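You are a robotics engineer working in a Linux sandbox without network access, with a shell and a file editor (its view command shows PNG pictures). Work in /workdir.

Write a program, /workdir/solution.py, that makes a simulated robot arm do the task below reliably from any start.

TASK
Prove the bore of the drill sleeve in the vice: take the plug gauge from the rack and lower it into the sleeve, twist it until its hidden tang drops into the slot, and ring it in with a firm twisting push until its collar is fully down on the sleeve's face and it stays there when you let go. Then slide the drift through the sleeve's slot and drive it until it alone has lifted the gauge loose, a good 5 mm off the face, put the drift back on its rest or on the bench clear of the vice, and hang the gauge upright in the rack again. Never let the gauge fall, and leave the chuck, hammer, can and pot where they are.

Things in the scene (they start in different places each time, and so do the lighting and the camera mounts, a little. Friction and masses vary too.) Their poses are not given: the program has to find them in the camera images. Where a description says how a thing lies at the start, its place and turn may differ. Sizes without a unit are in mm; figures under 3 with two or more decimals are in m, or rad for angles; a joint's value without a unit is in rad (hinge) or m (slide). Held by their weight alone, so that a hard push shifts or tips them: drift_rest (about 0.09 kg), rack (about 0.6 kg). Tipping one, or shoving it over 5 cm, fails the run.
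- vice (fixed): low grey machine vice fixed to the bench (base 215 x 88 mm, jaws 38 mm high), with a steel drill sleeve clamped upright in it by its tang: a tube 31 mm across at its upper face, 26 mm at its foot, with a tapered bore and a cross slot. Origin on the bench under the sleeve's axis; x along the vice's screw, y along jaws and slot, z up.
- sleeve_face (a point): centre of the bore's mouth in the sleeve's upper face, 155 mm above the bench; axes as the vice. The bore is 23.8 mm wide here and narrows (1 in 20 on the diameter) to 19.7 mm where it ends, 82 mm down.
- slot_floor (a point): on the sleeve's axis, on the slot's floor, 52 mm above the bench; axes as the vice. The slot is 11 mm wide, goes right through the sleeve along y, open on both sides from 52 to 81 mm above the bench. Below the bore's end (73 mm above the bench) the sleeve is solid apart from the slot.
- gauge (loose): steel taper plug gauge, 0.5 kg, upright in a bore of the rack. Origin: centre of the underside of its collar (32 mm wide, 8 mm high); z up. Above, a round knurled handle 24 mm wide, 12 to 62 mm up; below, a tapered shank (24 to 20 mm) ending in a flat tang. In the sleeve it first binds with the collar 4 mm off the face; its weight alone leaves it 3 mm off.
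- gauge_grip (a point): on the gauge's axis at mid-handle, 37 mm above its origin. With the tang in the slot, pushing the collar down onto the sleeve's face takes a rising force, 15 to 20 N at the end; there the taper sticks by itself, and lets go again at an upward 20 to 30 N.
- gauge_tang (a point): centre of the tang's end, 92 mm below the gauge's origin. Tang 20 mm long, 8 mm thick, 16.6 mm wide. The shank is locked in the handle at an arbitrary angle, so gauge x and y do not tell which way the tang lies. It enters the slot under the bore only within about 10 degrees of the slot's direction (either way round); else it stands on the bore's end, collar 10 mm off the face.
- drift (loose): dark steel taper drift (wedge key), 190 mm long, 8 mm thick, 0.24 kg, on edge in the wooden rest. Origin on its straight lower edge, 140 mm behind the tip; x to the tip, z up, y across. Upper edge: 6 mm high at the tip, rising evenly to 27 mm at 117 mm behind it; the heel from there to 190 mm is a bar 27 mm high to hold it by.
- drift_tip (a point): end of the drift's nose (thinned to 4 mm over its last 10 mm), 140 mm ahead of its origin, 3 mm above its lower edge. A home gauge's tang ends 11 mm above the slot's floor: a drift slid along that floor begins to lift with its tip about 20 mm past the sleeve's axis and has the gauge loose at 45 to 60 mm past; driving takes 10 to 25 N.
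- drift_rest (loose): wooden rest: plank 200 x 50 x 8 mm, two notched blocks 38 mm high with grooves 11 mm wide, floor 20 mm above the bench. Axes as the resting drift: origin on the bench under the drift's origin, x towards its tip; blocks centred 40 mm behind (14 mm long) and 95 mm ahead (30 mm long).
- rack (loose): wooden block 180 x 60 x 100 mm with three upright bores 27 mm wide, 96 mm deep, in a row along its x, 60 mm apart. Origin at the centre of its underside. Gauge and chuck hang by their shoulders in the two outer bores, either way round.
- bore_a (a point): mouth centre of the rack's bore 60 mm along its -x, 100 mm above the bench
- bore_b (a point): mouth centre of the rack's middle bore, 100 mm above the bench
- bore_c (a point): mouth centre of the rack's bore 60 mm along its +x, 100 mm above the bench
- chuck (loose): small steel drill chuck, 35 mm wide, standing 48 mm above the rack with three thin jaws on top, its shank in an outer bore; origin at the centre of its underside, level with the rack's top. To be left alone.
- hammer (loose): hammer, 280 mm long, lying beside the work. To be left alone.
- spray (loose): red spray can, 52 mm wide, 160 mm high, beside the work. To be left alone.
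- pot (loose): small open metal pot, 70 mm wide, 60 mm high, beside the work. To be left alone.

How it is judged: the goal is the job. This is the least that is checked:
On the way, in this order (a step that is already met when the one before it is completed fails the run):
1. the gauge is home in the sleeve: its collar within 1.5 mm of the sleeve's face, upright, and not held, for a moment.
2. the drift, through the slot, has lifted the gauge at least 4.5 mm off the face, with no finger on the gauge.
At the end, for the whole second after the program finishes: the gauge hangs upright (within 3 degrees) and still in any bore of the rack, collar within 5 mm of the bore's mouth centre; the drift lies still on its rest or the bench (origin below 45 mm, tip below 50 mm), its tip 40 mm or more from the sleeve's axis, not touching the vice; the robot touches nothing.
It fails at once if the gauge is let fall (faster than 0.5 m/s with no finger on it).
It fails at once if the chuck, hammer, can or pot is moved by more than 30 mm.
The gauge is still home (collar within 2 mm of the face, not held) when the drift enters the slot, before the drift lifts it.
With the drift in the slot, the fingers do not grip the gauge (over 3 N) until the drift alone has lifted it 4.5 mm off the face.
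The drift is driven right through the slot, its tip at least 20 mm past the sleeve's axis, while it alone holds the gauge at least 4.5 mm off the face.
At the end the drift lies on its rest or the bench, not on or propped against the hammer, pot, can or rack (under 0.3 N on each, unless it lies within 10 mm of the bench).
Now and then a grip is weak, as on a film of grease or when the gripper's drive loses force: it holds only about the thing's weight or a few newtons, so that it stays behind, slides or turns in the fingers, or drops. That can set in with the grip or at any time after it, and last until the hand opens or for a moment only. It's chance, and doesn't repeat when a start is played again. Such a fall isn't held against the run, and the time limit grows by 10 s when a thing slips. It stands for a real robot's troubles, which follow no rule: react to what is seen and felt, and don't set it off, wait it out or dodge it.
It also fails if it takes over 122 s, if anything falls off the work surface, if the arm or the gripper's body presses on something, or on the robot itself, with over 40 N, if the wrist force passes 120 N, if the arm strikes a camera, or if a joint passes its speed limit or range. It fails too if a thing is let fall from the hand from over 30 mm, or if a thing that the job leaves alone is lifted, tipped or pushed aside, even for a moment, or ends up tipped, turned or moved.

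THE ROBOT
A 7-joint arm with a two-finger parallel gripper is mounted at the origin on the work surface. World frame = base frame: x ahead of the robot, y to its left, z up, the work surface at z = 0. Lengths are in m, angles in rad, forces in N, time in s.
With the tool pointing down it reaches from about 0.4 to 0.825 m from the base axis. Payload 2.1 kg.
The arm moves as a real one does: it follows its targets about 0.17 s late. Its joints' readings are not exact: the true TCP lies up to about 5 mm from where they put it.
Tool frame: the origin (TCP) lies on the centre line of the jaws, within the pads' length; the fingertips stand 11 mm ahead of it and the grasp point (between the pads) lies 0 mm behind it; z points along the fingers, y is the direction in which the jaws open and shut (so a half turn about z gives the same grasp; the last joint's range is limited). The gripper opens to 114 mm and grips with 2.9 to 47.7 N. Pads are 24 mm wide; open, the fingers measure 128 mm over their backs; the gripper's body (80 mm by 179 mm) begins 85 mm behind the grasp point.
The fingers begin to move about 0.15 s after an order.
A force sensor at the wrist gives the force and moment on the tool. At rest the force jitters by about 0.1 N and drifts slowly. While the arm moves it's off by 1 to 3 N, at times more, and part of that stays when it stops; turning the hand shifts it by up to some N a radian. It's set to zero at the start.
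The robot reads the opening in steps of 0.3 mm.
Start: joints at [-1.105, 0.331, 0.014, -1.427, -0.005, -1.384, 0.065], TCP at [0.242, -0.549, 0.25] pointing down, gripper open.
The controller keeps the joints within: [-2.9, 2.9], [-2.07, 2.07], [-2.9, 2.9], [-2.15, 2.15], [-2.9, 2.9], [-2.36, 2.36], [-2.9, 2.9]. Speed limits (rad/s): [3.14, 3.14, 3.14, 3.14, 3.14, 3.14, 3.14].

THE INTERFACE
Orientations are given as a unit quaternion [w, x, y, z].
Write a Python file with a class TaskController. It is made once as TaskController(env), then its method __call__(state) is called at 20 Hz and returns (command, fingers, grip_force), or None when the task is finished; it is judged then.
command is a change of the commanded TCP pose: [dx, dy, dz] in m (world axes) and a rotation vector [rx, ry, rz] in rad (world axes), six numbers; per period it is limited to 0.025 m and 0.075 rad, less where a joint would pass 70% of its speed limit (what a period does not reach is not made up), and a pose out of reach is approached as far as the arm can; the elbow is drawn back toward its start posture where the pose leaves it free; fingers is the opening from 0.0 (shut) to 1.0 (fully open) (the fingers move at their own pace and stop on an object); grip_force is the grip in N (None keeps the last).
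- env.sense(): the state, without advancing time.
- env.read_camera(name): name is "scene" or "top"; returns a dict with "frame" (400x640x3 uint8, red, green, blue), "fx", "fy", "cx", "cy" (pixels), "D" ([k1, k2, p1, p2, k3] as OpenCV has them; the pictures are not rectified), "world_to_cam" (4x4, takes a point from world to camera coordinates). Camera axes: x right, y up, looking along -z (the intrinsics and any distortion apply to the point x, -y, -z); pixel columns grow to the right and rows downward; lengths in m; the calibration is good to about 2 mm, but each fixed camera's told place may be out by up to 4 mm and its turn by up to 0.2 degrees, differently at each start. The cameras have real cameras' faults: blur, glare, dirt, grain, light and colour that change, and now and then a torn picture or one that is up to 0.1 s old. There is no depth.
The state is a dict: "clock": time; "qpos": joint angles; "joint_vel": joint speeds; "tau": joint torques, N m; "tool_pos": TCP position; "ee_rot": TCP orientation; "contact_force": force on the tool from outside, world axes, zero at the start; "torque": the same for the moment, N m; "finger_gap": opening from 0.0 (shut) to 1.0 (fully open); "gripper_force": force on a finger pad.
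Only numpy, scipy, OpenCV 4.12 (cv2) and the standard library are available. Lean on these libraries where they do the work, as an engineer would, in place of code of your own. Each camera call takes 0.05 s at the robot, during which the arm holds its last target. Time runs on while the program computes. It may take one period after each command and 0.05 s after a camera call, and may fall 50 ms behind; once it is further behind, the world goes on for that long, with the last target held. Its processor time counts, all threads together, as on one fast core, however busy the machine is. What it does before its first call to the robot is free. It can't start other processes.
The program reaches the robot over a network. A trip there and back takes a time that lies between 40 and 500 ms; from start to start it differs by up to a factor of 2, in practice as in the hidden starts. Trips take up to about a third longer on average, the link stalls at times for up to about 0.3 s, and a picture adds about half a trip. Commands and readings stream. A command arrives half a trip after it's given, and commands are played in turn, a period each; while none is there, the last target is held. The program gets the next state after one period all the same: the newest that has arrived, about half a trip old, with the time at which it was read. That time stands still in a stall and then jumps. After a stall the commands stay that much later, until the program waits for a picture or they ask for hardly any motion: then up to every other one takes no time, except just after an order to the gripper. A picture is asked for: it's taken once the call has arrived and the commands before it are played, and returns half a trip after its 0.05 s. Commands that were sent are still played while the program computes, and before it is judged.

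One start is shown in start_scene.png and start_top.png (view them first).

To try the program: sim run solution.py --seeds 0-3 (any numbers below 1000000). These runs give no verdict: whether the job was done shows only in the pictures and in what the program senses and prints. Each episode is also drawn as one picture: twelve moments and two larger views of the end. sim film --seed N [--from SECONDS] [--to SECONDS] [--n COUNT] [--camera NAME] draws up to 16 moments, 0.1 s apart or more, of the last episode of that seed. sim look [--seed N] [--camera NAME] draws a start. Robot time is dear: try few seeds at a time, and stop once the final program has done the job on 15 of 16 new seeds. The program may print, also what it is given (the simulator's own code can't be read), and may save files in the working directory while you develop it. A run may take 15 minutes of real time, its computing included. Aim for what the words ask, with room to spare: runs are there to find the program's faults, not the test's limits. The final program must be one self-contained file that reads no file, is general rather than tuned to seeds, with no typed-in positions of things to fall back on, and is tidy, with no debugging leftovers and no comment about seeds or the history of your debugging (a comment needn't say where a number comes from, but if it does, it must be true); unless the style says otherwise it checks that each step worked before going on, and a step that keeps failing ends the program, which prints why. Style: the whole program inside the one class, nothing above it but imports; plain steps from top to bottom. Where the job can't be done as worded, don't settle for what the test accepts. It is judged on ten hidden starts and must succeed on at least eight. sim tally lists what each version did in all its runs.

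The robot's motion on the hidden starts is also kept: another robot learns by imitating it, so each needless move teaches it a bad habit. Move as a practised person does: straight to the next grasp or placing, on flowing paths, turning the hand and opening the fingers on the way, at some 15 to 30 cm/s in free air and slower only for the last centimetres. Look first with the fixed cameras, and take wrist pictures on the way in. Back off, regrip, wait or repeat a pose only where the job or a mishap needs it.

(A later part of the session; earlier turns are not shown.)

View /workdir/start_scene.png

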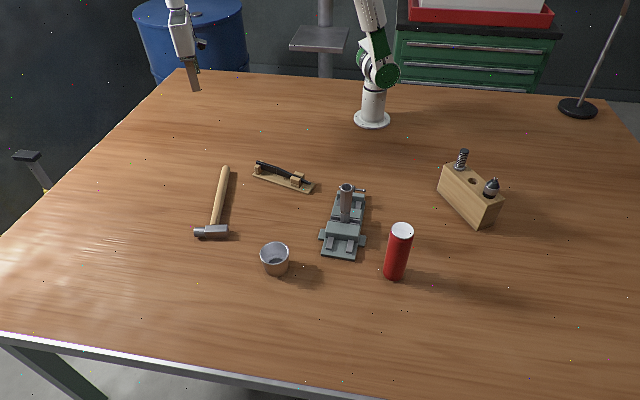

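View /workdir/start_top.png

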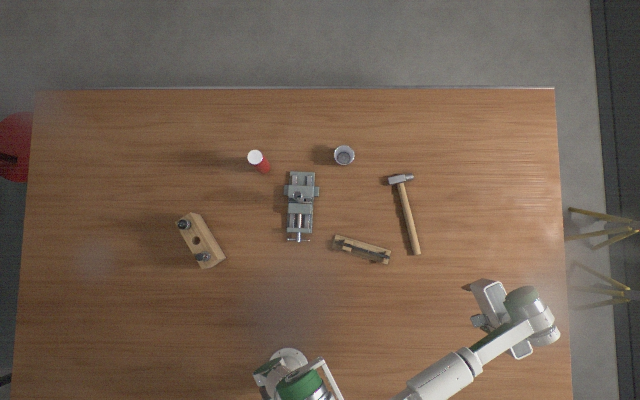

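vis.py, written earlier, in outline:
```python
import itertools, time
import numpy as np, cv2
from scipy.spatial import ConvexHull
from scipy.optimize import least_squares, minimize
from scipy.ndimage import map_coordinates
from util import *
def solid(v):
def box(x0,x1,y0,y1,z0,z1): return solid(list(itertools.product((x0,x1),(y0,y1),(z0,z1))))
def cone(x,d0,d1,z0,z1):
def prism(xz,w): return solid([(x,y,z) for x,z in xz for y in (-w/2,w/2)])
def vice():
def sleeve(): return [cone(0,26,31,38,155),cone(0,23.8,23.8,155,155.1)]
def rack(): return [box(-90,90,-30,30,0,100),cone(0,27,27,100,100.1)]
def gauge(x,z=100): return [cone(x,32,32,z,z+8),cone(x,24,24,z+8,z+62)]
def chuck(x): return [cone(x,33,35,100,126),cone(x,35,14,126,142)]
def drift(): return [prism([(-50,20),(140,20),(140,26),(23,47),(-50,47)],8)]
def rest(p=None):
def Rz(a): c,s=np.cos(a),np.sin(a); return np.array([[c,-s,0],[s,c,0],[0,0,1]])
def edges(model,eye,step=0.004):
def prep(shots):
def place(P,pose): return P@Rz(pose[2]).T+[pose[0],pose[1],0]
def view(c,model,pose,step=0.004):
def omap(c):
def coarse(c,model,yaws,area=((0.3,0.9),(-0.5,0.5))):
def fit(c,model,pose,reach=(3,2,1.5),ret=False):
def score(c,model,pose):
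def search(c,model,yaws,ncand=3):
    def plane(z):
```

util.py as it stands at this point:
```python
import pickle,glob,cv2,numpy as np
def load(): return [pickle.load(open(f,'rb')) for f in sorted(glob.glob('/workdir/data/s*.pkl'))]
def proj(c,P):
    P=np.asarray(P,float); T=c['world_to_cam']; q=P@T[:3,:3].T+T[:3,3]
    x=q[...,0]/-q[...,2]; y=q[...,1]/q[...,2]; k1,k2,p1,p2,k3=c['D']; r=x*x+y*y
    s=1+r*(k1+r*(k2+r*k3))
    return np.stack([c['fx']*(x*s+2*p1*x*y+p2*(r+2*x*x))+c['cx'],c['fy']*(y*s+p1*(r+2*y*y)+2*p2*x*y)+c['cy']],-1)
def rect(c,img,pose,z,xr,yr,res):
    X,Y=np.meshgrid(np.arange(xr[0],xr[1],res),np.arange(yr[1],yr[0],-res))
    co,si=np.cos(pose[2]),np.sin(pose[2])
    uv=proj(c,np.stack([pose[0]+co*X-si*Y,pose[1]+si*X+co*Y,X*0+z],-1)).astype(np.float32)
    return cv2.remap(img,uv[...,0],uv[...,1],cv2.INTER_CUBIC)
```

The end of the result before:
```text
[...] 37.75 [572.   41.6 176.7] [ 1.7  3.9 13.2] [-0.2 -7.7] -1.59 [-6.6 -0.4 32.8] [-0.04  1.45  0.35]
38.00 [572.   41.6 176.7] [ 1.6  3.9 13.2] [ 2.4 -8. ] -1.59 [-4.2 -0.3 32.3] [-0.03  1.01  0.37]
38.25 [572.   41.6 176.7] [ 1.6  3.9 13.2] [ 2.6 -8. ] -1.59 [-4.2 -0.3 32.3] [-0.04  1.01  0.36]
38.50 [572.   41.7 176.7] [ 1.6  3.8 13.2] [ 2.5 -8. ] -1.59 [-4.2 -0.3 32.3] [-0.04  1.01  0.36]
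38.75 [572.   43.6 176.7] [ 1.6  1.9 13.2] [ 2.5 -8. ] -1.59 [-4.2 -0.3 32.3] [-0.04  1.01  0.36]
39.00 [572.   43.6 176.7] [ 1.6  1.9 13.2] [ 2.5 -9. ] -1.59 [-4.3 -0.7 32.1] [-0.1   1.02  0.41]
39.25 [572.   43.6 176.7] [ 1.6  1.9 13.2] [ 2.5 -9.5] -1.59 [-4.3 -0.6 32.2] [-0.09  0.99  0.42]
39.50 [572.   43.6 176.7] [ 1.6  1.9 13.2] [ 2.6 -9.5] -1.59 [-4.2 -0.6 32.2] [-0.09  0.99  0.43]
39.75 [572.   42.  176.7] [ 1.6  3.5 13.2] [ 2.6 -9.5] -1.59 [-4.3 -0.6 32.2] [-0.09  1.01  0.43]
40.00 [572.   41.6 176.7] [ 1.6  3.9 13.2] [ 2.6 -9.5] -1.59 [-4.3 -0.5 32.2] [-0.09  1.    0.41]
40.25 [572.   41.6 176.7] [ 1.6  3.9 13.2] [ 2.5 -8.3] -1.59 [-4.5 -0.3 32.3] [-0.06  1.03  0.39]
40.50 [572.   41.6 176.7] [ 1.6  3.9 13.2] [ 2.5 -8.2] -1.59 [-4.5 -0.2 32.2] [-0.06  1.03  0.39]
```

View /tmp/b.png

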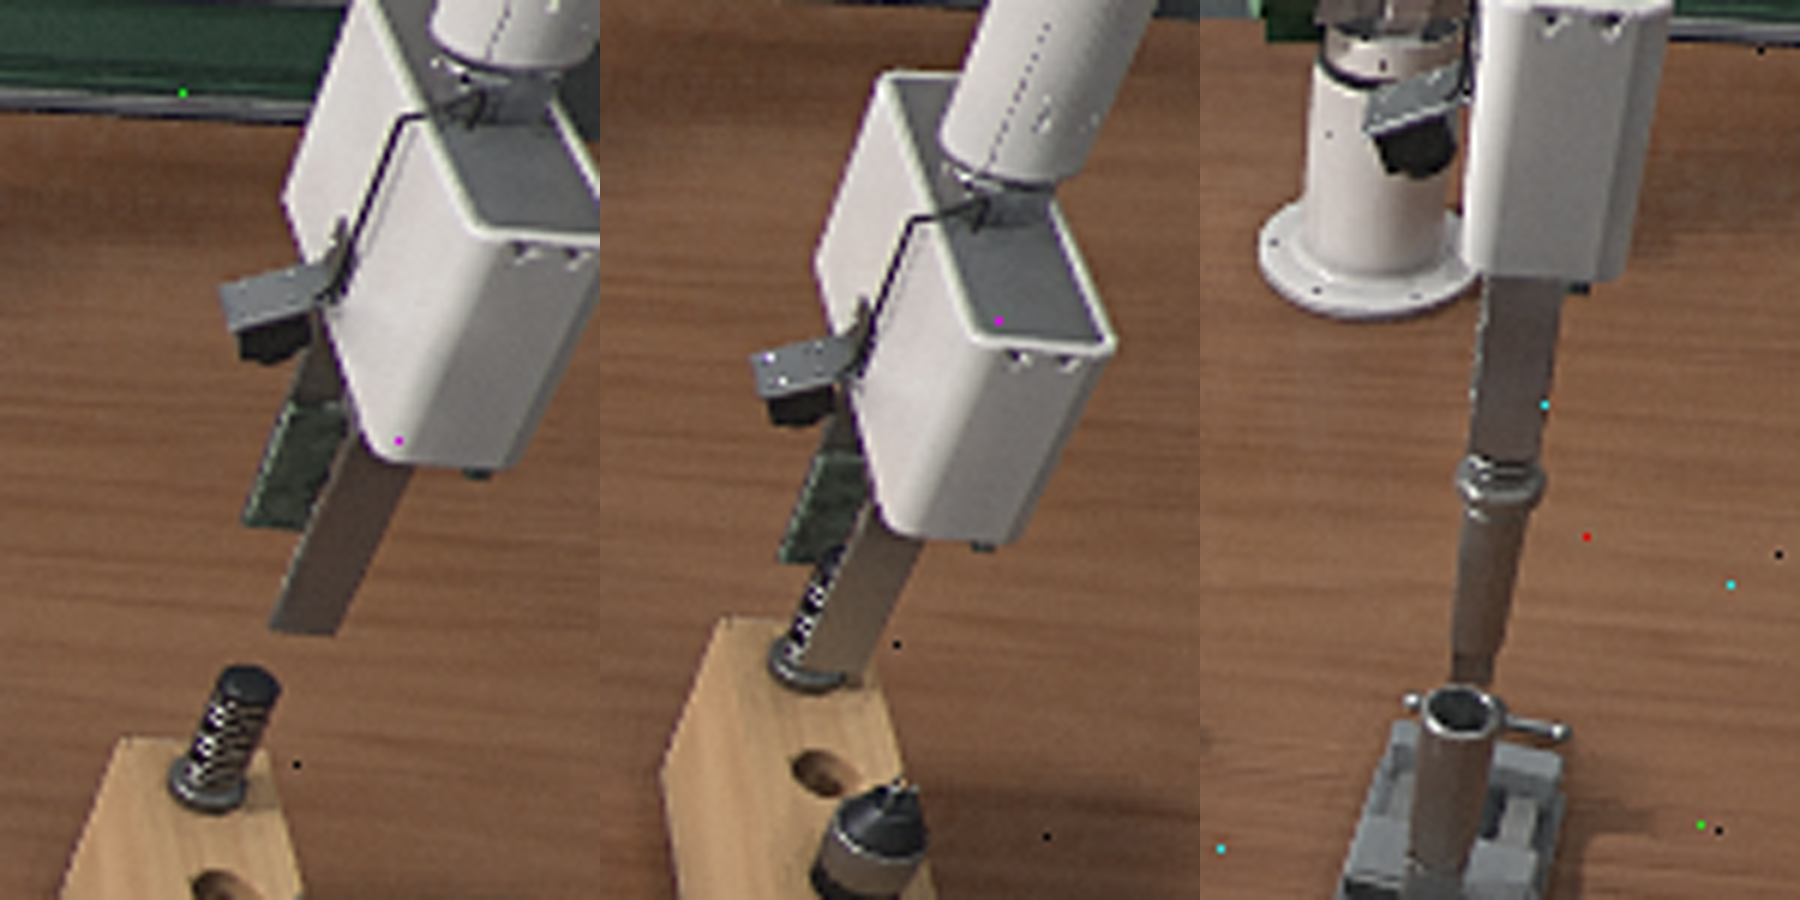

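```bash
cd /workdir; cat > t5.py <<'E'
from vis import *
cv2.setNumThreads(1)
np.set_printoptions(suppress=True,linewidth=200,precision=1)
D=load(); R=pickle.load(open('/tmp/poses.pkl','rb'))
for s,d in enumerate(D):
    o=[]
    for k,n in enumerate(('top','scene')):
        a,b=[cv2.GaussianBlur(f['frame'].astype(np.float32),(0,0),1.5) for f in d[n][:2]]
        df=np.abs(a/a.mean()-b/b.mean()).mean((1,2))*100
        t=time.time();cs=[prep([f]) for f in d[n][:2]];t1=time.time()
        p=[fit(c,vice(),R[s]['vice'][k])[0] for c in cs];t2=time.time()
        q=[fit(c,rack()+gauge(60)+gauge(-60),R[s]['rack'][k])[0] for c in cs]
        sl=(fit(cs[0],sleeve(),p[0],(1.5,1.5))[0]-p[0])[:2]*1e3
        o+=['%.1f/%.1f'%(np.median(df),df.max()),(p[0]-p[1])*[1e3,1e3,57],(q[0]-q[1])*[1e3,1e3,57],sl,'|']
    print(s,*o)
print(t1-t,t2-t1)
E
python3 t5.py
```

```text
0 0.2/0.2 [ 0. -0. -0.] [-0.  -0.  -0.1] [-0.3  0.6] | 12.7/22.5 [-0.1  0.2 -0.1] [-0.3  0.1 -0.1] [-0.5  0. ] |
1 0.2/0.3 [ 0.  0. -0.] [ 0. -0. -0.] [ 0.3 -0.5] | 2.6/4.4 [ 0.  0. -0.] [0. 0. 0.] [ 0.8 -0.2] |
2 3.0/5.4 [-0. -0. -0.] [-0.  -0.1  0.2] [-0.3  0.5] | 1.7/3.5 [-0.  0. -0.] [-0.1 -0.   0. ] [0.6 0.1] |
3 0.4/0.7 [-0.1  0.   0. ] [-0.  0.  0.] [-0.7  2.5] | 0.4/0.6 [ 0. -0. -0.] [ 0.  0. -0.] [0.8 0.5] |
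4 5.9/9.5 [ 0. -0.  0.] [ 0.1 -0.1  0. ] [0.2 1.2] | 4.5/8.5 [-0. -0.  0.] [ 0.  0. -0.] [-0.3  0.4] |
5 0.1/0.3 [ 0. -0.  0.] [-0.  0.  0.] [0.4 0.4] | 3.0/6.5 [-0.3 -0.   0.1] [-0.8 -0.1 -0. ] [0.5 0.5] |
6 2.3/5.0 [-0.   0.1 -0.1] [-0.1 -0.   0.2] [0.1 0.6] | 0.9/1.7 [ 0. -0.  0.] [ 0.1 -0.   0. ] [-0.5  0. ] |
7 0.8/1.3 [ 0.  0. -0.] [ 0. -0.  0.] [-1.2  0.5] | 1.2/2.1 [-0.  0. -0.] [-0.  0. -0.] [ 0.3 -0. ] |
8 0.9/1.8 [0. 0. 0.] [-0.   0.1  0.1] [-1.   1.2] | 0.2/0.3 [-0. -0. -0.] [ 0. -0.  0.] [0.1 0.3] |
9 1.7/2.6 [ 0. -0. -0.] [0.1 0.1 0.1] [-0.   0.6] | 0.4/0.9 [-0. -0.  0.] [0.  0.1 0. ] [ 0.4 -0.2] |
10 0.4/0.6 [-0.  0. -0.] [-0.  0. -0.] [ 0.1 -0.4] | 0.4/0.7 [0. 0. 0.] [0.1 0.  0. ] [0.3 0.2] |
11 13.6/23.1 [ 0.  -0.1  0. ] [0.  0.1 0.1] [-0.6  0.4] | 0.2/0.4 [ 0. -0.  0.] [ 0. -0.  0.] [0.7 0.2] |
12 0.4/0.7 [0. 0. 0.] [-0.  0.  0.] [ 0.9 -0. ] | 0.5/0.9 [ 0.  0. -0.] [-0.1  0.   0. ] [1.1 0.3] |
13 1.5/2.3 [-0.1 -0.1 -0.1] [-0.1  0.1  0.1] [-0.1 -0.3] | 0.4/0.7 [-0. -0.  0.] [ 0.  0. -0.] [0.4 0.1] |
14 6.5/10.2 [0. 0. 0.] [ 0.  -0.   0.1] [0.7 0.2] | 8.1/18.3 [-0.1 -0.1 -0.3] [ 0.1  0.  -0. ] [-0.1 -0.3] |
15 0.4/0.8 [ 0. -0. -0.] [-0. -0.  0.] [0.7 1.3] | 1.4/2.5 [-0.  0. -0.] [ 0.1 -0.  -0. ] [1.4 0. ] |
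16 1.4/2.1 [-0.1  0.   0. ] [-0.1  0.2 -0.1] [1.5 1.4] | 1.9/3.2 [ 0. -0. -0.] [ 0.1 -0.   0. ] [0.9 0.1] |
17 4.7/7.4 [ 0.  0. -0.] [-0.  0.  0.] [0.2 0.1] | 2.2/4.1 [ 0. -0. -0.] [-0.3  0.1 -0. ] [0.3 0.8] |
18 0.6/1.2 [-0. -0.  0.] [-0.1  0.  -0. ] [-0.7  1.2] | 7.4/13.4 [ 0.  -0.   0.1] [ 0. -0.  0.] [0.7 0.2] |
19 0.2/0.3 [ 0.  0. -0.] [0. 0. 0.] [-0.1  1.2] | 0.6/1.1 [-0.1  0.  -0. ] [ 0. -0. -0.] [0.4 0.5] |
0.12452387809753418 0.11021804809570312
```

```bash
cd /workdir; cat > solution.py <<'E'
import itertools
from collections import deque

import cv2
import numpy as np
from scipy.optimize import least_squares
from scipy.spatial import ConvexHull
from scipy.spatial.transform import Rotation


class TaskController:
    """Rings the plug gauge into the sleeve, drifts it out again and puts both tools away.

    The job is a generator that yields one command per period. A hand pose is
    [x, y, z, yaw, pitch], a thing's pose [x, y, z, yaw]; the shape models are in mm.
    """

    DT = 0.05
    START = (0.242, -0.549, 0.25)     # the TCP's commanded place at the start
    FULL_GAP = 0.114
    GRIP = 45.0
    FAST, SLOW, TOUCH = 0.25, 0.11, 0.02
    WRIST_LEVER = 0.24                # from the force sensor to the thing held

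    RACK_TOP, FACE, SLOT_FLOOR, GROOVE_FLOOR, POT_TOP = 0.100, 0.155, 0.052, 0.020, 0.060
    TANG = 0.092                      # the tang's end below the collar
    GAUGE_HOLD = 0.028                # the TCP above the collar's underside
    DRIFT_NOSE, DRIFT_HOLD = 0.140, 0.017   # the tip ahead of and the lower edge below the TCP
    GAUGE_OPEN, DRIFT_OPEN = 0.056, 0.036

    class Failed(Exception):
        pass

    def __init__(self, env):
        cv2.setNumThreads(1)
        self.env = env
        self.states = deque(maxlen=4)
        self.gap = self.FULL_GAP
        self.make_models()
        self.steps = self.job()

    def __call__(self, state):
        if not self.states:
            self.hand = np.array([*self.START, self.sensed_yaw(state), 0.0])
        self.states.append(state)
        try:
            return next(self.steps, None)
        except self.Failed as why:
            print(f"Stopped at {state['clock']:.1f} s: {why}")
            return None

    # ------------------------------------------------------------------ the job

    def job(self):
        self.survey()
        yield from self.carry_gauge(self.bore, self.RACK_TOP, self.axis, self.FACE)
        yield from self.ring_in()
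        yield from self.take_drift()
        yield from self.drive_drift()
        yield from self.return_drift()
        yield from self.carry_gauge(self.axis, self.FACE + 0.003, self.bore + self.offset, self.RACK_TOP)
        yield from self.hang_gauge()
        print("Done: the gauge was rung in, drifted out and hung up again.")

    def note(self, *a):
        pass

    def survey(self):
        """Finds the things in both fixed cameras and averages the two views."""
        top, scene = self.picture("top"), self.picture("scene")
        maps = self.edge_maps(top)
        turn = np.radians(np.arange(0, 360, 7.5))
        vice = self.find("vice", self.vice_model, turn, maps, top, scene)
        rest = self.find("drift rest", self.rest_model + self.drift_model, turn, maps, top, scene, 8)
        rack = self.find("rack", self.rack_model, turn[:24], maps, top, scene)
        self.pot = self.find("pot", self.pot_model, turn[:1], maps, top, scene, 5).mean(0)
        self.can = self.find("can", self.can_model, turn[:1], maps, top, scene, 5).mean(0)
        ways = [[self.fit(cam, self.loaded_rack_model, pose + [0, 0, 0, half], reach=(1.5, 1.5))
                 for cam, pose in zip((top, scene), rack)] for half in (0, np.pi)]
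        rack = np.array([pose for pose, _ in max(ways, key=lambda fits: fits[0][1] + fits[1][1])])
        self.vice, self.rest, self.rack = vice.mean(0), rest.mean(0), rack.mean(0)
        self.vice_seen, self.rest_seen, self.rack_seen = vice[1], rest[1], rack[1]
        self.axis = self.vice[:2].copy()
        self.bore = self.rack[:2] + 0.06 * self.heading(self.rack[3])
        self.offset = np.zeros(2)
        self.note('survey', vice, rest, rack, self.pot, self.can)

    def carry_gauge(self, source, source_z, target, target_z):
        """Takes the gauge out of one bore and lowers it most of the way into another."""
        grip_z = source_z + self.GAUGE_HOLD
        carry_z = self.FACE + self.TANG + self.GAUGE_HOLD + 0.04
        for _ in range(4):
            yaw = self.easy_yaw(self.rack[3] + np.pi / 2, source)
            yield from self.reach_gauge(source, grip_z, yaw)
            empty = self.wrench()
            yield from self.close(0.024, "gauge")
            yield from self.pause(0.15)
            self.note('gripped', self.wrench() - empty, self.sensed() - self.hand[:3])
            here = self.hand[:2] + self.side_force(empty) / 2500
            target = target + 0 * (here - source)
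            over_z = target_z + self.TANG + self.GAUGE_HOLD + 0.02
            top_z = max(carry_z, grip_z + self.TANG + 0.045)
            lost = yield from self.move([(*here, grip_z + 0.004, yaw, 0, 0.03),
                                         (*here, grip_z + self.TANG + 0.03, yaw, 0, 0.13),
                                         (*here, top_z, yaw, 0, 0.2),
                                         (*target, carry_z, yaw, 0, self.FAST),
                                         (*target, over_z, yaw, 0, self.SLOW)], stop=self.hand_empty)
            if not lost:
                break
            self.note('lost')
            raise self.Failed("the gauge slipped out")
        yield from self.settle()
        self.loaded = self.wrench()
        self.note('hover', self.loaded - empty, self.sensed(), self.hand.copy())
        if target_z == self.FACE:
            self.picture("scene")
            self.note('hoverpic', self.sensed(), self.hand.copy(), grip_z)
        yield from self.enter_bore(target_z)

    def reach_gauge(self, place, grip_z, yaw):
        over_z = max(grip_z + 0.075, self.FACE + 0.06)
        self.gap = self.GAUGE_OPEN if self.gap > self.GAUGE_OPEN else self.gap
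        rise = (*self.hand[:2], max(self.hand[2], 0.11), *self.hand[3:], self.FAST)
        away = self.hand[:2] - place
        near = place + away * min(1, 0.07 / max(np.linalg.norm(away), 1e-6))
        yield from self.move([rise, (*near, over_z, yaw, 0, self.FAST), (*place, over_z, yaw, 0, self.FAST),
                              (*place, grip_z, yaw, 0, self.SLOW)], gap=(0.5, self.GAUGE_OPEN))
        yield from self.settle()

    def enter_bore(self, mouth_z):
        """Feels the tang and the shank's shoulder into the mouth, circling if they land on the rim."""
        tang_in = mouth_z + self.TANG + self.GAUGE_HOLD
        centre = self.hand[:2].copy()
        angle = 0.0
        while self.sensed()[2] > tang_in - 0.028:
            step = np.zeros(5)
            step[2] = -0.025 * self.DT
            yield self.command(self.hand + step)
            if self.load() > 4:
                self.note('rim', self.sensed()[2] - tang_in, self.wrench() - self.loaded)
                rim_z = self.sensed()[2]
                while self.sensed()[2] > rim_z - 0.003:
                    angle += 0.22
                    radius = min(0.001 + 0.0004 * angle, 0.009)
                    if angle > 30:
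                        raise self.Failed("the gauge does not find the bore's mouth")
                    z = rim_z - 0.004
                    yield self.command([*(centre + radius * self.heading(angle)), z, *self.hand[3:]])
                centre = self.sensed()[:2]
                self.note('in', angle, centre)
                yield self.command([*centre, *self.hand[2:]])
        end_z = mouth_z + self.GAUGE_HOLD + (0.016 if mouth_z == self.FACE else 0.005)
        yield from self.move([(*self.hand[:2], end_z, *self.hand[3:], 0.06)], smooth=0.25, comply=True)

    def press(self, force, turn=0.0):
        """One period of pressing down with about this force, turning, and giving way sideways."""
        down = np.clip(0.0016 * (force - self.load()), 0, 0.018)
        step = np.array([*self.give_way(), -down, turn, 0]) * self.DT
        return self.command(self.hand + step)

    def ring_in(self):
        """Twists until the tang catches in the slot, then pushes the gauge home with a twist back."""
        for _ in range(60):
            if self.load() > 6:
                break
            yield self.press(14)
        self.note('stand', self.sensed(), self.wrench() - self.loaded)
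        way = 1 if self.hand[3] < np.arctan2(self.axis[1], self.axis[0]) else -1
        first_yaw, seen = self.hand[3], []
        while -way * (self.wrench() - self.loaded)[5] < 0.35:
            turned = abs(self.hand[3] - first_yaw)
            if turned > 4.0:
                raise self.Failed("the tang does not drop into the slot")
            yield self.press(14, way * min(1.1, 0.3 + 4 * turned))
            seen.append((self.sensed_yaw(self.states[-1]), *self.sensed()[:2]))
        self.note('caught', self.sensed(), self.hand[3] - first_yaw)
        firm = 0
        for n in range(120):
            yield self.press(40, -way * 0.25 * (n < 22))
            seen.append((self.sensed_yaw(self.states[-1]), *self.sensed()[:2]))
            firm += self.load() > 33
            if firm > 3 and n >= 22:
                break
        else:
            raise self.Failed("the gauge cannot be pushed home")
        self.note('home', self.sensed(), self.wrench() - self.loaded)
        # The sleeve's axis lies midway between the pads at every angle of the twist.
        seen = np.array(seen)
        across = np.column_stack([-np.sin(seen[:, 0]), np.cos(seen[:, 0])])
        miss = (across * (seen[:, 1:] - self.vice[:2])).sum(1)
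        self.offset = np.linalg.solve(across.T @ across + 0.02 * len(seen) * np.eye(2), across.T @ miss)
        self.axis = self.vice[:2] + self.offset
        self.note('offset', self.offset)
        yield from self.move([(*self.sensed()[:2], self.sensed()[2] - 0.001, *self.hand[3:], 0.05)], smooth=0.15)
        yield from self.let_go(self.GAUGE_OPEN)

    def take_drift(self):
        place = self.rest[:2] + self.offset
        grip_z = self.GROOVE_FLOOR + self.DRIFT_HOLD
        yaw = self.wrap(self.rest[3])
        clear_z = self.FACE + 0.095
        away = place - self.hand[:2]
        beside = self.hand[:2] + away * 0.07 / np.linalg.norm(away)
        yield from self.move([(*self.hand[:2], clear_z, *self.hand[3:], 0.18),
                              (*beside, clear_z, self.hand[3] + 0.3 * (yaw - self.hand[3]), 0, self.FAST),
                              (*place, 0.13, yaw, 0, self.FAST), (*place, grip_z, yaw, 0, self.SLOW)],
                             gap=(0.5, self.DRIFT_OPEN))
        yield from self.settle()
        self.empty = self.wrench()
        yield from self.close(0.008, "drift")
        self.drift_home = self.hand.copy()
        self.note('driftgrip', self.wrench() - self.empty, self.sensed() - self.hand[:3])
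        cam = self.picture("scene")
        self.note('height', self.gauge_height(cam))

    def plan_lane(self):
        """The side from which to drive, and the nose-down slope that lifts the heel over the pot."""
        self.lane_yaw = self.wrap(self.rest[3]) + self.wrap(2 * (self.vice[3] + np.pi / 2 - self.rest[3])) / 2
        along, across = (self.pot[:2] - self.axis) @ self.spin(self.lane_yaw)[:2, :2]
        self.slope = 0.0
        if abs(across) < 0.06 and -0.27 < along < 0:
            self.slope = min(0.17, (self.POT_TOP + 0.008 - self.SLOT_FLOOR) / (-along - 0.035 - 0.013))

    def lane(self, tip, lift=0.0, side=0.0):
        """The hand's pose with the drift's tip this far past the sleeve's axis."""
        cos, sin = np.cos(self.slope), np.sin(self.slope)
        along = tip - self.DRIFT_NOSE * cos + self.DRIFT_HOLD * sin
        z = self.SLOT_FLOOR + lift + (self.DRIFT_NOSE - max(0, tip - 0.013)) * sin + self.DRIFT_HOLD * cos
        xy = self.axis + self.spin(self.lane_yaw)[:2, :2] @ [along, side]
        return (*xy, z, self.lane_yaw, self.slope)

    def drive_drift(self):
        self.plan_lane()
        self.note('lane', self.lane_yaw, self.slope)
        x, y, z, yaw, _ = self.hand
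        lost = yield from self.move([(x, y, z + 0.02, yaw, 0, 0.08), (x, y, z + 0.07, yaw, 0, 0.15),
                                     (*self.lane(-0.055, 0.03), 0.2), (*self.lane(-0.04, 0.0025), 0.08),
                                     (*self.lane(-0.028, 0.0025), 0.04)], stop=self.hand_empty)
        if lost:
            raise self.Failed("the drift slipped out")
        self.loaded = self.wrench()
        self.note('entry', self.loaded - self.empty)
        thrust = lambda: -(self.wrench() - self.loaded)[:2] @ self.heading(self.lane_yaw)
        tip = lambda: (self.sensed()[:2] - self.lane(0)[:2]) @ self.heading(self.lane_yaw)
        goal = 0.066 - 0.11 * self.slope
        blocked = yield from self.move([(*self.lane(0.003, 0.0025), 0.025), (*self.lane(0.018), 0.03), (*self.lane(goal), 0.03)], smooth=0.2,
                                       stop=lambda: thrust() > 7 and tip() < 0.005)
        if blocked:
            self.note('blocked', tip(), self.wrench() - self.loaded)
            raise self.Failed("blocked")
        yield from self.settle()
        self.note('driven', tip(), thrust())
        cam = self.picture("scene")
        self.note('height', self.gauge_height(cam))

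    def return_drift(self):
        x, y, z, yaw, _ = self.drift_home
        yield from self.move([(*self.lane(0.013), 0.08), (*self.lane(-0.04, 0.002), 0.1), (*self.lane(-0.06, 0.035), 0.15),
                              (x, y, z + 0.065, yaw, 0, 0.2), (x, y, z + 0.024, yaw, 0, 0.08)])
        self.loaded = self.wrench()
        hit = yield from self.move([(x, y, z, yaw, 0, 0.025)], smooth=0.15, stop=lambda: self.load() > 5)
        yield from self.settle()
        self.note('driftdown', hit, self.sensed() - (x, y, z), self.wrench() - self.loaded)
        yield from self.let_go(self.DRIFT_OPEN)

    def hang_gauge(self):
        for _ in range(60):
            if self.load() > 3:
                break
            yield self.press(6)
        self.note('hung', self.sensed(), self.wrench() - self.loaded)
        yield from self.let_go(self.GAUGE_OPEN)
        yield from self.move([(*self.hand[:2], self.hand[2] + 0.08, *self.hand[3:], 0.18)])
        yield from self.settle()
        self.picture("scene")

    # ------------------------------------------------------------------ moving and feeling

    def command(self, pose):
        pose = np.array(pose, float)
        old, new = (Rotation.from_euler("xyz", [np.pi, p[4], p[3]]) for p in (self.hand, pose))
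        change = np.r_[pose[:3] - self.hand[:3], (new * old.inv()).as_rotvec()]
        self.hand = pose
        return change, self.gap / self.FULL_GAP, self.GRIP

    def move(self, waypoints, smooth=0.55, stop=None, gap=None, comply=False):
        """Flows through (x, y, z, yaw, pitch, speed) waypoints; returns True if stop() cut it short."""
        poses, times = [self.hand], [0.0]
        for *pose, speed in waypoints:
            change = np.array(pose) - poses[-1]
            times.append(times[-1] + max(np.linalg.norm(change[:3]) / speed, np.linalg.norm(change[3:]) / 1.2, 1e-3))
            poses.append(np.array(pose))
        window = np.hanning(round(smooth / self.DT) + 2)[1:-1]
        ticks = np.arange(2 - len(window), np.ceil(times[-1] / self.DT) + len(window)) * self.DT
        path = np.column_stack([np.interp(ticks, times, column) for column in np.transpose(poses)])
        radius = np.hypot(path[:, 0], path[:, 1])
        path[:, :2] *= np.maximum(1, min(0.44, radius[0], radius[-1]) / radius)[:, None]   # keep off the base
        path = np.column_stack([np.convolve(column, window / window.sum(), "valid") for column in path.T])
        given = np.zeros(5)
        for n, pose in enumerate(path):
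            if stop and stop():
                return True
            if gap and n >= gap[0] * len(path):
                self.gap = gap[1]
            if comply:
                given[:2] += self.give_way() * self.DT
            yield self.command(pose + given)
        return False

    def pause(self, seconds):
        for _ in range(round(seconds / self.DT)):
            yield self.command(self.hand)

    def settle(self):
        """Holds the target until the arm has caught up with it."""
        for _ in range(16):
            if np.linalg.norm(self.sensed() - self.hand[:3]) < 0.002:
                break
            yield self.command(self.hand)

    def close(self, width, name):
        self.gap = 0.0
        for _ in range(50):
            yield self.command(self.hand)
            if self.states[-1]["gripper_force"] > 0.5 * self.GRIP:
                break
        self.width = width
        self.note('closed', self.sensed_gap(), self.states[-1]["gripper_force"])

    def let_go(self, gap):
        before, self.gap = self.sensed_gap(), gap
        for _ in range(40):
            yield self.command(self.hand)
            if self.sensed_gap() > before + 0.003:
                return
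        raise self.Failed("the fingers do not open")

    def hand_empty(self):
        return self.sensed_gap() < self.width - 0.004

    def sensed(self):
        return np.array(self.states[-1]["tool_pos"])

    def sensed_gap(self):
        return self.states[-1]["finger_gap"] * self.FULL_GAP

    @staticmethod
    def sensed_yaw(state):
        return Rotation.from_quat(state["ee_rot"], scalar_first=True).as_euler("xyz")[2]

    def wrench(self):
        return np.mean([np.r_[s["contact_force"], s["torque"]] for s in self.states], axis=0)

    def load(self):
        """The upward force on the thing held, counted from when it hung free."""
        return self.wrench()[2] - self.loaded[2]

    def side_force(self, zero):
        """The sideways force, taken from the moments, which drift less than the forces."""
        moment = (self.wrench() - zero)[3:]
        return np.array([-moment[1], moment[0]]) / self.WRIST_LEVER

    def give_way(self):
        return np.clip(0.0005 * self.side_force(self.loaded), -0.005, 0.005)

    def easy_yaw(self, yaw, place):
        """Of the two half turns of a grasp, the one nearer the hand's, within the last joint's range."""
        yaw = self.hand[3] + self.wrap(2 * (yaw - self.hand[3])) / 2
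        bearing = np.arctan2(place[1], place[0])
        return np.clip(yaw, bearing - 2.6, bearing + 2.6)

    @staticmethod
    def wrap(angle):
        return (angle + np.pi) % (2 * np.pi) - np.pi

    @staticmethod
    def heading(angle):
        return np.array([np.cos(angle), np.sin(angle)])

    @staticmethod
    def spin(angle):
        cos, sin = np.cos(angle), np.sin(angle)
        return np.array([[cos, -sin, 0], [sin, cos, 0], [0, 0, 1]])

    # ------------------------------------------------------------------ seeing

    def make_models(self):
        """Each thing as a list of convex solids."""
        def solid(corners):
            hull = ConvexHull(np.array(corners, float) / 1000)
            edges = []
            for face, (triangle, neighbours) in enumerate(zip(hull.simplices, hull.neighbors)):
                for k, other in enumerate(neighbours):
                    flatness = hull.equations[face, :3] @ hull.equations[other, :3]
                    if other > face and flatness < 0.9999:
                        edges.append((*np.delete(triangle, k), face, other, flatness < 0.7))
            return hull.points, hull.equations, np.array(edges, int)

        def box(xs, ys, zs):
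            return solid(list(itertools.product(xs, ys, zs)))

        def pair(xs, ys, zs):
            return [box(xs, ys, zs), box(xs, (-ys[0], -ys[1]), zs)]

        def cone(widths, zs, x=0):
            return solid([(x + w / 2 * np.cos(a), w / 2 * np.sin(a), z)
                          for w, z in zip(widths, zs) for a in np.arange(20) * np.pi / 10])

        def gauge(x, z):
            return [cone((32, 32), (z, z + 8), x), cone((24, 24), (z + 8, z + 62), x)]

        self.vice_model = [box((-112.5, 102.5), (-44, 44), (0, 10.5)), box((4.5, 49.5), (-43.5, 43.5), (10, 37)),
                           box((-47.5, -5), (-39.5, 39.5), (10, 37)), box((-112.5, -97), (-39.5, 39.5), (10, 36)),
                           *pair((17, 52.5), (44, 62), (0, 8.5)), *pair((-97, 87), (18.5, 33.5), (10, 17.5)),
                           cone((26, 31), (38, 155)), cone((23.8, 23.8), (155, 155.1))]
        block = [box((-90, 90), (-30, 30), (0, 100)), cone((27, 27), (100, 100.1))]
        self.rack_model = block + gauge(60, 100) + gauge(-60, 100)
        self.loaded_rack_model = block + gauge(60, 100) + [cone((33, 35), (100, 126), -60),
                                                           cone((35, 14), (126, 142), -60)]
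        self.gauge_model = gauge(0, 0)
        self.rest_model = [box((-55, 145), (-25, 25), (0, 8)), *pair((-47, -33), (5.5, 18), (8, 38)),
                           *pair((80, 110), (5.5, 18), (8, 38))]
        outline = ((-50, 20), (140, 20), (140, 26), (23, 47), (-50, 47))
        self.drift_model = [solid([(x, y, z) for x, z in outline for y in (-4, 4)])]
        self.pot_model = [cone((60, 70), (0, 60))]
        self.can_model = [cone((52, 52), (0, 160))]

    def picture(self, name):
        """A picture with its brightness and two hue channels, and their gradients."""
        cam = dict(self.env.read_camera(name))
        image = cam["frame"].astype(np.float32)
        logs = np.log(cv2.GaussianBlur(image, (0, 0), 0.6) + 25)
        red, green, blue = cv2.split(cv2.GaussianBlur(logs, (0, 0), 0.6))
        cam["channels"] = cv2.merge([sum(cv2.split(logs)) / 3, 2.5 * (red - green), 1.5 * (green - blue)])
        cam["gradients"] = [cv2.Scharr(cam["channels"], -1, dx, 1 - dx, scale=1 / 32) for dx in (1, 0)]
        cam["eye"] = np.linalg.inv(cam["world_to_cam"])[:3, 3]
        return cam

    @staticmethod
    def project(cam, points):
        local = points @ cam["world_to_cam"][:3, :3].T + cam["world_to_cam"][:3, 3]
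        x, y = -local[..., 0] / local[..., 2], local[..., 1] / local[..., 2]
        k1, k2, p1, p2, k3 = cam["D"]
        rr = x * x + y * y
        scale = 1 + rr * (k1 + rr * (k2 + rr * k3))
        return np.stack([cam["fx"] * (x * scale + 2 * p1 * x * y + p2 * (rr + 2 * x * x)) + cam["cx"],
                         cam["fy"] * (y * scale + 2 * p2 * x * y + p1 * (rr + 2 * y * y)) + cam["cy"]], -1)

    @staticmethod
    def visible_edges(model, eye, spacing):
        """Points on the creases and outlines that the eye sees, and the edges' directions there."""
        points, directions = [], []
        for corners, planes, edges in model:
            facing = planes[:, :3] @ eye + planes[:, 3] > 0
            one, other = facing[edges[:, 2]], facing[edges[:, 3]]
            for i, j in edges[(one != other) | (one & other & (edges[:, 4] > 0)), :2]:
                span = corners[j] - corners[i]
                length = np.linalg.norm(span)
                if length > 0.001:
                    count = max(1, round(length / spacing))
                    points.append(corners[i] + np.outer((np.arange(count) + 0.5) / count, span))
                    directions.append(np.tile(span / length, (count, 1)))
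        points, directions = np.vstack(points), np.vstack(directions)
        free = np.ones(len(points), bool)
        for _, planes, _ in model:
            rate = (eye - points) @ planes[:, :3].T + 1e-12
            crossing = -(points @ planes[:, :3].T + planes[:, 3] + 2e-4) / rate
            free &= np.where(rate > 0, crossing, 9).min(1) <= np.where(rate < 0, crossing, 0).max(1).clip(0)
        return points[free], directions[free]

    def fit(self, cam, model, pose, free=(0, 1, 3), reach=(3, 2, 1.5)):
        """Pulls the model's edges onto the picture's; returns the pose and the share of edges that match."""
        pose, free = np.array(pose, float), list(free)
        points, directions = self.visible_edges(model, (cam["eye"] - pose[:3]) @ self.spin(pose[3]), 0.004)

        def pixels(values, shift=0.0):
            pose[free] = values
            return self.project(cam, (points + shift) @ self.spin(pose[3]).T + pose[:3])

        for pixel_reach in reach:
            start = pixels(pose[free])
            normals = (pixels(pose[free], directions * 1e-3) - start)[:, ::-1] * [1, -1]
            lengths = np.linalg.norm(normals, axis=1)
            normals /= lengths[:, None]
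            steps = np.arange(-pixel_reach, pixel_reach + 0.01, 0.25)
            lines = (start[:, None] + normals[:, None] * steps[:, None]).astype(np.float32)
            slope = np.linalg.norm(sum(cv2.remap(gradient, lines, None, cv2.INTER_CUBIC) * normals[:, k, None, None]
                                       for k, gradient in enumerate(cam["gradients"])), axis=2)
            left, middle, right = slope[:, :-2], slope[:, 1:-1], slope[:, 2:]
            peaks = middle * (middle > left) * (middle >= right) * np.exp(-0.85 * (steps[1:-1] / pixel_reach) ** 2)
            best = np.arange(len(peaks)), peaks.argmax(1)
            vertex = (left - right)[best] / ((left - 2 * middle + right)[best] - 1e-9)
            found = steps[1:-1][best[1]] + 0.125 * vertex.clip(-1, 1)
            weights = lengths / lengths.max() * peaks[best] ** 2 / (peaks[best] ** 2 + 0.04 ** 2)

            def misses(values):
                return ((pixels(values) - start) * normals).sum(1) - found

            result = least_squares(lambda values: np.sqrt(weights) * misses(values), pose[free], loss="cauchy",
                                   f_scale=0.4, x_scale=np.array([0.003, 0.003, 0.003, 0.03])[free], ftol=1e-4)
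            match = (weights * np.exp(-2 * misses(result.x) ** 2)).sum() * lengths.max() / lengths.sum()
        return pose, match

    def edge_maps(self, cam):
        """Edge direction (as a doubled angle) over the arm's reach, on level planes 2 cm apart."""
        x, y = np.meshgrid(np.arange(0.14, 1.04, 0.004), np.arange(-0.66, 0.66, 0.004), indexing="ij")
        planes = []
        for z in np.arange(0.005, 0.17, 0.02):
            pixels = self.project(cam, np.dstack([x, y, np.full_like(x, z)])).astype(np.float32)
            flat = cv2.remap(cam["channels"], pixels, None, cv2.INTER_LINEAR)
            gx, gy = cv2.Scharr(flat, -1, 0, 1, scale=1 / 32), cv2.Scharr(flat, -1, 1, 0, scale=1 / 32)
            xx, yy, xy = (np.einsum("ijk,ijk->ij", a, b) for a, b in ((gx, gx), (gy, gy), (gx, gy)))
            planes.append([cv2.GaussianBlur(part / (xx + yy + 0.05 ** 2), (0, 0), 0.6) for part in (xx - yy, 2 * xy)])
        return x, y, planes

    def find(self, name, model, yaws, maps, top, scene, tries=3):
        """Slides the model over the top view, refines the best places in both; returns both poses."""
        x, y, planes = maps
        rim = 40
        rows, columns = x.shape[0] - 2 * rim, x.shape[1] - 2 * rim
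        points, directions = self.visible_edges(model, np.array([0, 0, 100.0]), 0.012)
        level = np.abs(directions[:, 2]) < 0.5
        points, angles = points[level], np.arctan2(directions[level, 1], directions[level, 0])
        scores = np.zeros((len(yaws), rows, columns), np.float32)
        for yaw, score in zip(yaws, scores):
            cells = np.round((points @ self.spin(yaw).T - [0, 0, 0.005]) / [0.004, 0.004, 0.02]).astype(int)
            for (i, j, k), angle in zip(cells + [rim, rim, 0], 2 * (angles + yaw)):
                cos, sin = (part[i:i + rows, j:j + columns] for part in planes[k])
                score -= cv2.addWeighted(cos, np.cos(angle), sin, np.sin(angle), 0)
        fits = []
        for _ in range(tries):
            k, i, j = np.unravel_index(scores.argmax(), scores.shape)
            fits.append(self.fit(top, model, [x[i + rim, 0], y[0, j + rim], 0, yaws[k]]))
            scores[np.abs(self.wrap(yaws - yaws[k])) < 0.4, max(i - 15, 0):i + 16, max(j - 15, 0):j + 16] = -np.inf
        fits.sort(key=lambda fit: -fit[1])
        both = [(fit, self.fit(scene, model, fit[0], reach=(5, 3, 2, 1.5))) for fit in fits[:2]]
        above, aslant = max(both, key=lambda pair: pair[0][1] + pair[1][1])
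        self.note('find', name, [(round(a[1], 2), round(b[1], 2)) for a, b in both], (above[0] - aslant[0]) * 1000)
        return np.array([above[0], aslant[0]])

    def gauge_height(self, cam):
        """The collar's height above the sleeve's face."""
        fits = [self.fit(cam, self.gauge_model, self.vice_seen + [0, 0, self.FACE + z, 0], free=(2,), reach=(1.5, 1.5))
                for z in (0, 0.004, 0.008, 0.012)]
        self.note('heights', [(round((p[2] - self.FACE) * 1000, 1), round(q, 2)) for p, q in fits])
        return max(fits, key=lambda fit: fit[1])[0][2] - self.FACE
E
cat > devtail.py <<'E'


import pickle as _pk, time as _tm
_Base = TaskController
class TaskController(_Base):
    def __init__(self, env):
        super().__init__(env); self.L=[]; self.N=[]; self.P=[]
        np.set_printoptions(suppress=True, precision=4, linewidth=200)
    def note(self,*a):
        self.N.append((len(self.L),a))
        if a[0] not in ('find','survey'): print('%.1f'%self.states[-1]['clock'],*[np.round(x,4) if isinstance(x,(float,np.ndarray)) else x for x in a])
    def picture(self,name):
        c=super().picture(name); self.P.append((len(self.L),name,{k:v for k,v in c.items() if k not in('channels','gradients')})); return c
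    def __call__(self,s):
        try: r=super().__call__(s)
        except Exception:
            import traceback; traceback.print_exc(); print(traceback.format_exc()); r=None
        self.L.append((dict(s),self.hand.copy(),self.gap))
        if r is None or len(self.L)%400==0:
            if not hasattr(self,'fn'): self.fn='/workdir/logs/t%d.pkl'%(_tm.time()*1000)
            _pk.dump((self.L,self.N,self.P),open(self.fn,'wb'))
        return r
E
mkdir -p logs; cat > go.sh <<'E'
#!/bin/bash
cd /workdir; cat solution.py devtail.py $EXTRA > dev.py
for s in "$@"; do sim run dev.py --seeds $s; for f in logs/t*.pkl; do mv $f logs/s$s.pkl; done; done
E
chmod +x go.sh
cat > t6.py <<'E'
from util import *; import time
from solution import TaskController as T
np.set_printoptions(suppress=True,precision=1,linewidth=200)
for s,d in enumerate(load()):
    class Env:
        def read_camera(self,n): return d[n][0]
    t=T(Env()); o=[]
    t.note=lambda *a:o.append(a)
    t0=time.process_time(); t.survey()
    print(s,'%.1fs'%(time.process_time()-t0),*[(a[1][:4],np.ravel(a[2]).tolist()) for a in o[:5]],t.rest*[1e3,1e3,0,57.3],t.bore*1e3,t.pot[:2]*1e3,t.can[:2]*1e3)
E
python3 t6.py
```

```text
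0 5.0s ('vice', [0.68, 0.65, 0.47, 0.5]) ('drif', [0.7, 0.65, 0.61, 0.47]) ('rack', [0.6, 0.6, 0.23, 0.36]) ('pot', [0.72, 0.76, 0.43, 0.43]) ('can', [0.58, 0.61, 0.37, 0.37]) [ 636.2 -312.2    0.    97.6] [533.8 190.8] [ 737.4 -209.9] [738.1  86.3]
1 2.0s ('vice', [0.7, 0.77, 0.52, 0.47]) ('drif', [0.75, 0.72, 0.67, 0.4]) ('rack', [0.68, 0.65, 0.67, 0.65]) ('pot', [0.72, 0.77, 0.35, 0.13]) ('can', [0.57, 0.65, 0.41, 0.26]) [ 506.  -269.5    0.    91.6] [609.8 207.2] [ 717.9 -202.7] [736.5 143.3]
2 1.6s ('vice', [0.73, 0.71, 0.51, 0.43]) ('drif', [0.65, 0.63, 0.57, 0.39]) ('rack', [0.6, 0.59, 0.59, 0.59]) ('pot', [0.75, 0.75, 0.42, 0.31]) ('can', [0.67, 0.65, 0.4, 0.16]) [ 440.8 -345.     0.    54.9] [639.  219.5] [ 693.  -175.9] [667.   73.2]
3 2.1s ('vice', [0.68, 0.74, 0.49, 0.45]) ('drif', [0.71, 0.74, 0.62, 0.44]) ('rack', [0.65, 0.64, 0.28, 0.24]) ('pot', [0.72, 0.71, 0.42, 0.46]) ('can', [0.63, 0.7, 0.38, 0.3]) [ 571.3 -372.2    0.    80.3] [553.5 215.6] [ 717.8 -250.8] [671.3  80.3]
4 1.6s ('vice', [0.7, 0.66, 0.5, 0.47]) ('drif', [0.58, 0.74, 0.46, 0.45]) ('rack', [0.68, 0.53, 0.3, 0.39]) ('pot', [0.79, 0.71, 0.4, 0.31]) ('can', [0.64, 0.7, 0.4, 0.35]) [ 638.9 -186.7    0.    87.7] [555.7 170.6] [ 729.6 -205.9] [663.6 126. ]
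5 1.5s ('vice', [0.67, 0.7, 0.48, 0.49]) ('drif', [0.74, 0.62, 0.64, 0.46]) ('rack', [0.65, 0.63, 0.22, 0.39]) ('pot', [0.78, 0.68, 0.39, 0.48]) ('can', [0.57, 0.67, 0.41, 0.45]) [ 473.  -276.1    0.    70. ] [413.1 216.7] [ 670.5 -186.3] [706.5 113.7]
6 1.3s ('vice', [0.72, 0.66, 0.53, 0.52]) ('drif', [0.69, 0.62, 0.63, 0.43]) ('rack', [0.64, 0.61, 0.45, 0.61]) ('pot', [0.71, 0.74, 0.37, 0.39]) ('can', [0.58, 0.61, 0.38, 0.25]) [ 630.9 -256.1    0.    93.5] [424.1 155.4] [ 710.5 -182.5] [673.4 118.5]
7 1.7s ('vice', [0.71, 0.74, 0.46, 0.46]) ('drif', [0.75, 0.7, 0.66, 0.38]) ('rack', [0.64, 0.63, 0.64, 0.63]) ('pot', [0.75, 0.73, 0.45, 0.3]) ('can', [0.62, 0.61, 0.37, 0.37]) [ 457.5 -225.4    0.    94.7] [492.4 300.5] [ 686.3 -223.5] [724.5 100.3]
8 1.6s ('vice', [0.69, 0.67, 0.5, 0.44]) ('drif', [0.69, 0.67, 0.61, 0.36]) ('rack', [0.63, 0.56, 0.3, 0.28]) ('pot', [0.74, 0.76, 0.53, 0.29]) ('can', [0.81, 0.62, 0.36, 0.22]) [ 552.9 -219.8    0.    87.9] [692.  112.4] [ 696.2 -192.7] [681.6 -32.5]
9 1.5s ('vice', [0.7, 0.76, 0.56, 0.49]) ('drif', [0.73, 0.67, 0.67, 0.45]) ('rack', [0.58, 0.53, 0.33, 0.23]) ('pot', [0.76, 0.71, 0.47, 0.45]) ('can', [0.68, 0.63, 0.38, 0.35]) [ 607.5 -310.3    0.   104.9] [627.5 174.9] [ 708.3 -215. ] [709.7  67.6]
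10 1.5s ('vice', [0.72, 0.7, 0.5, 0.43]) ('drif', [0.76, 0.7, 0.68, 0.43]) ('rack', [0.62, 0.65, 0.33, 0.23]) ('pot', [0.75, 0.77, 0.47, 0.39]) ('can', [0.62, 0.64, 0.35, 0.21]) [ 418.1 -354.1    0.    95.3] [403.2 237.8] [ 711.1 -220.3] [690.2 100.6]
11 1.8s ('vice', [0.68, 0.71, 0.46, 0.43]) ('drif', [0.58, 0.64, 0.52, 0.4]) ('rack', [0.61, 0.6, 0.29, 0.23]) ('pot', [0.76, 0.72, 0.4, 0.31]) ('can', [0.67, 0.59, 0.36, 0.2]) [ 428.6 -356.4    0.    58.6] [485.9 302.4] [ 692.  -224.7] [716.6 104.2]
12 1.6s ('vice', [0.72, 0.71, 0.53, 0.45]) ('drif', [0.72, 0.63, 0.63, 0.37]) ('rack', [0.61, 0.62, 0.22, 0.2]) ('pot', [0.75, 0.69, 0.4, 0.32]) ('can', [0.64, 0.63, 0.43, 0.31]) [ 564.  -261.3    0.    84.6] [373.7 279.5] [ 706.8 -220.9] [731.6 121. ]
13 1.2s ('vice', [0.67, 0.72, 0.46, 0.46]) ('drif', [0.71, 0.72, 0.64, 0.48]) ('rack', [0.62, 0.62, 0.32, 0.31]) ('pot', [0.71, 0.75, 0.41, 0.32]) ('can', [0.56, 0.52, 0.51, 0.21]) [ 504.7 -140.8    0.    91.5] [622.4 224.2] [ 711.3 -211.5] [718.  160.3]
14 1.2s ('vice', [0.73, 0.69, 0.5, 0.53]) ('drif', [0.73, 0.68, 0.63, 0.49]) ('rack', [0.62, 0.61, 0.3, 0.41]) ('pot', [0.8, 0.73, 0.42, 0.47]) ('can', [0.61, 0.63, 0.39, 0.46]) [ 500.2 -372.6    0.    82.8] [528.3 355.4] [ 645.8 -208.7] [705.9 136.3]
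15 1.4s ('vice', [0.7, 0.71, 0.49, 0.42]) ('drif', [0.68, 0.63, 0.59, 0.41]) ('rack', [0.66, 0.6, 0.25, 0.17]) ('pot', [0.72, 0.69, 0.46, 0.31]) ('can', [0.63, 0.62, 0.34, 0.15]) [ 624.1 -325.5    0.    89.4] [448.9 153.4] [ 717.3 -267.8] [703.4 119.6]
16 1.6s ('vice', [0.71, 0.69, 0.53, 0.45]) ('drif', [0.71, 0.63, 0.62, 0.34]) ('rack', [0.6, 0.54, 0.3, 0.14]) ('pot', [0.77, 0.71, 0.43, 0.26]) ('can', [0.53, 0.6, 0.43, 0.26]) [ 541.1 -232.4    0.   113.6] [616.8 308.8] [ 674.6 -210.2] [669.3  65.1]
17 1.3s ('vice', [0.72, 0.7, 0.5, 0.41]) ('drif', [0.72, 0.68, 0.67, 0.45]) ('rack', [0.6, 0.59, 0.21, 0.2]) ('pot', [0.71, 0.76, 0.37, 0.28]) ('can', [0.64, 0.63, 0.4, 0.19]) [ 452.5 -247.4    0.    95.9] [334.2 255.5] [ 653.3 -235. ] [668.  84.]
18 1.3s ('vice', [0.72, 0.64, 0.56, 0.41]) ('drif', [0.76, 0.71, 0.69, 0.38]) ('rack', [0.66, 0.66, 0.64, 0.66]) ('pot', [0.78, 0.77, 0.35, 0.4]) ('can', [0.59, 0.62, 0.41, 0.35]) [ 479.  -329.1    0.    76.1] [490.8 329.6] [ 669.3 -176.3] [737.8 125.1]
19 1.4s ('vice', [0.69, 0.69, 0.48, 0.49]) ('drif', [0.7, 0.72, 0.64, 0.46]) ('rack', [0.61, 0.65, 0.29, 0.65]) ('pot', [0.79, 0.71, 0.4, 0.29]) ('can', [0.6, 0.65, 0.37, 0.16]) [ 552.3 -269.     0.    92.3] [472.1 263.2] [ 650.2 -192.7] [714.3  82.8]
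```

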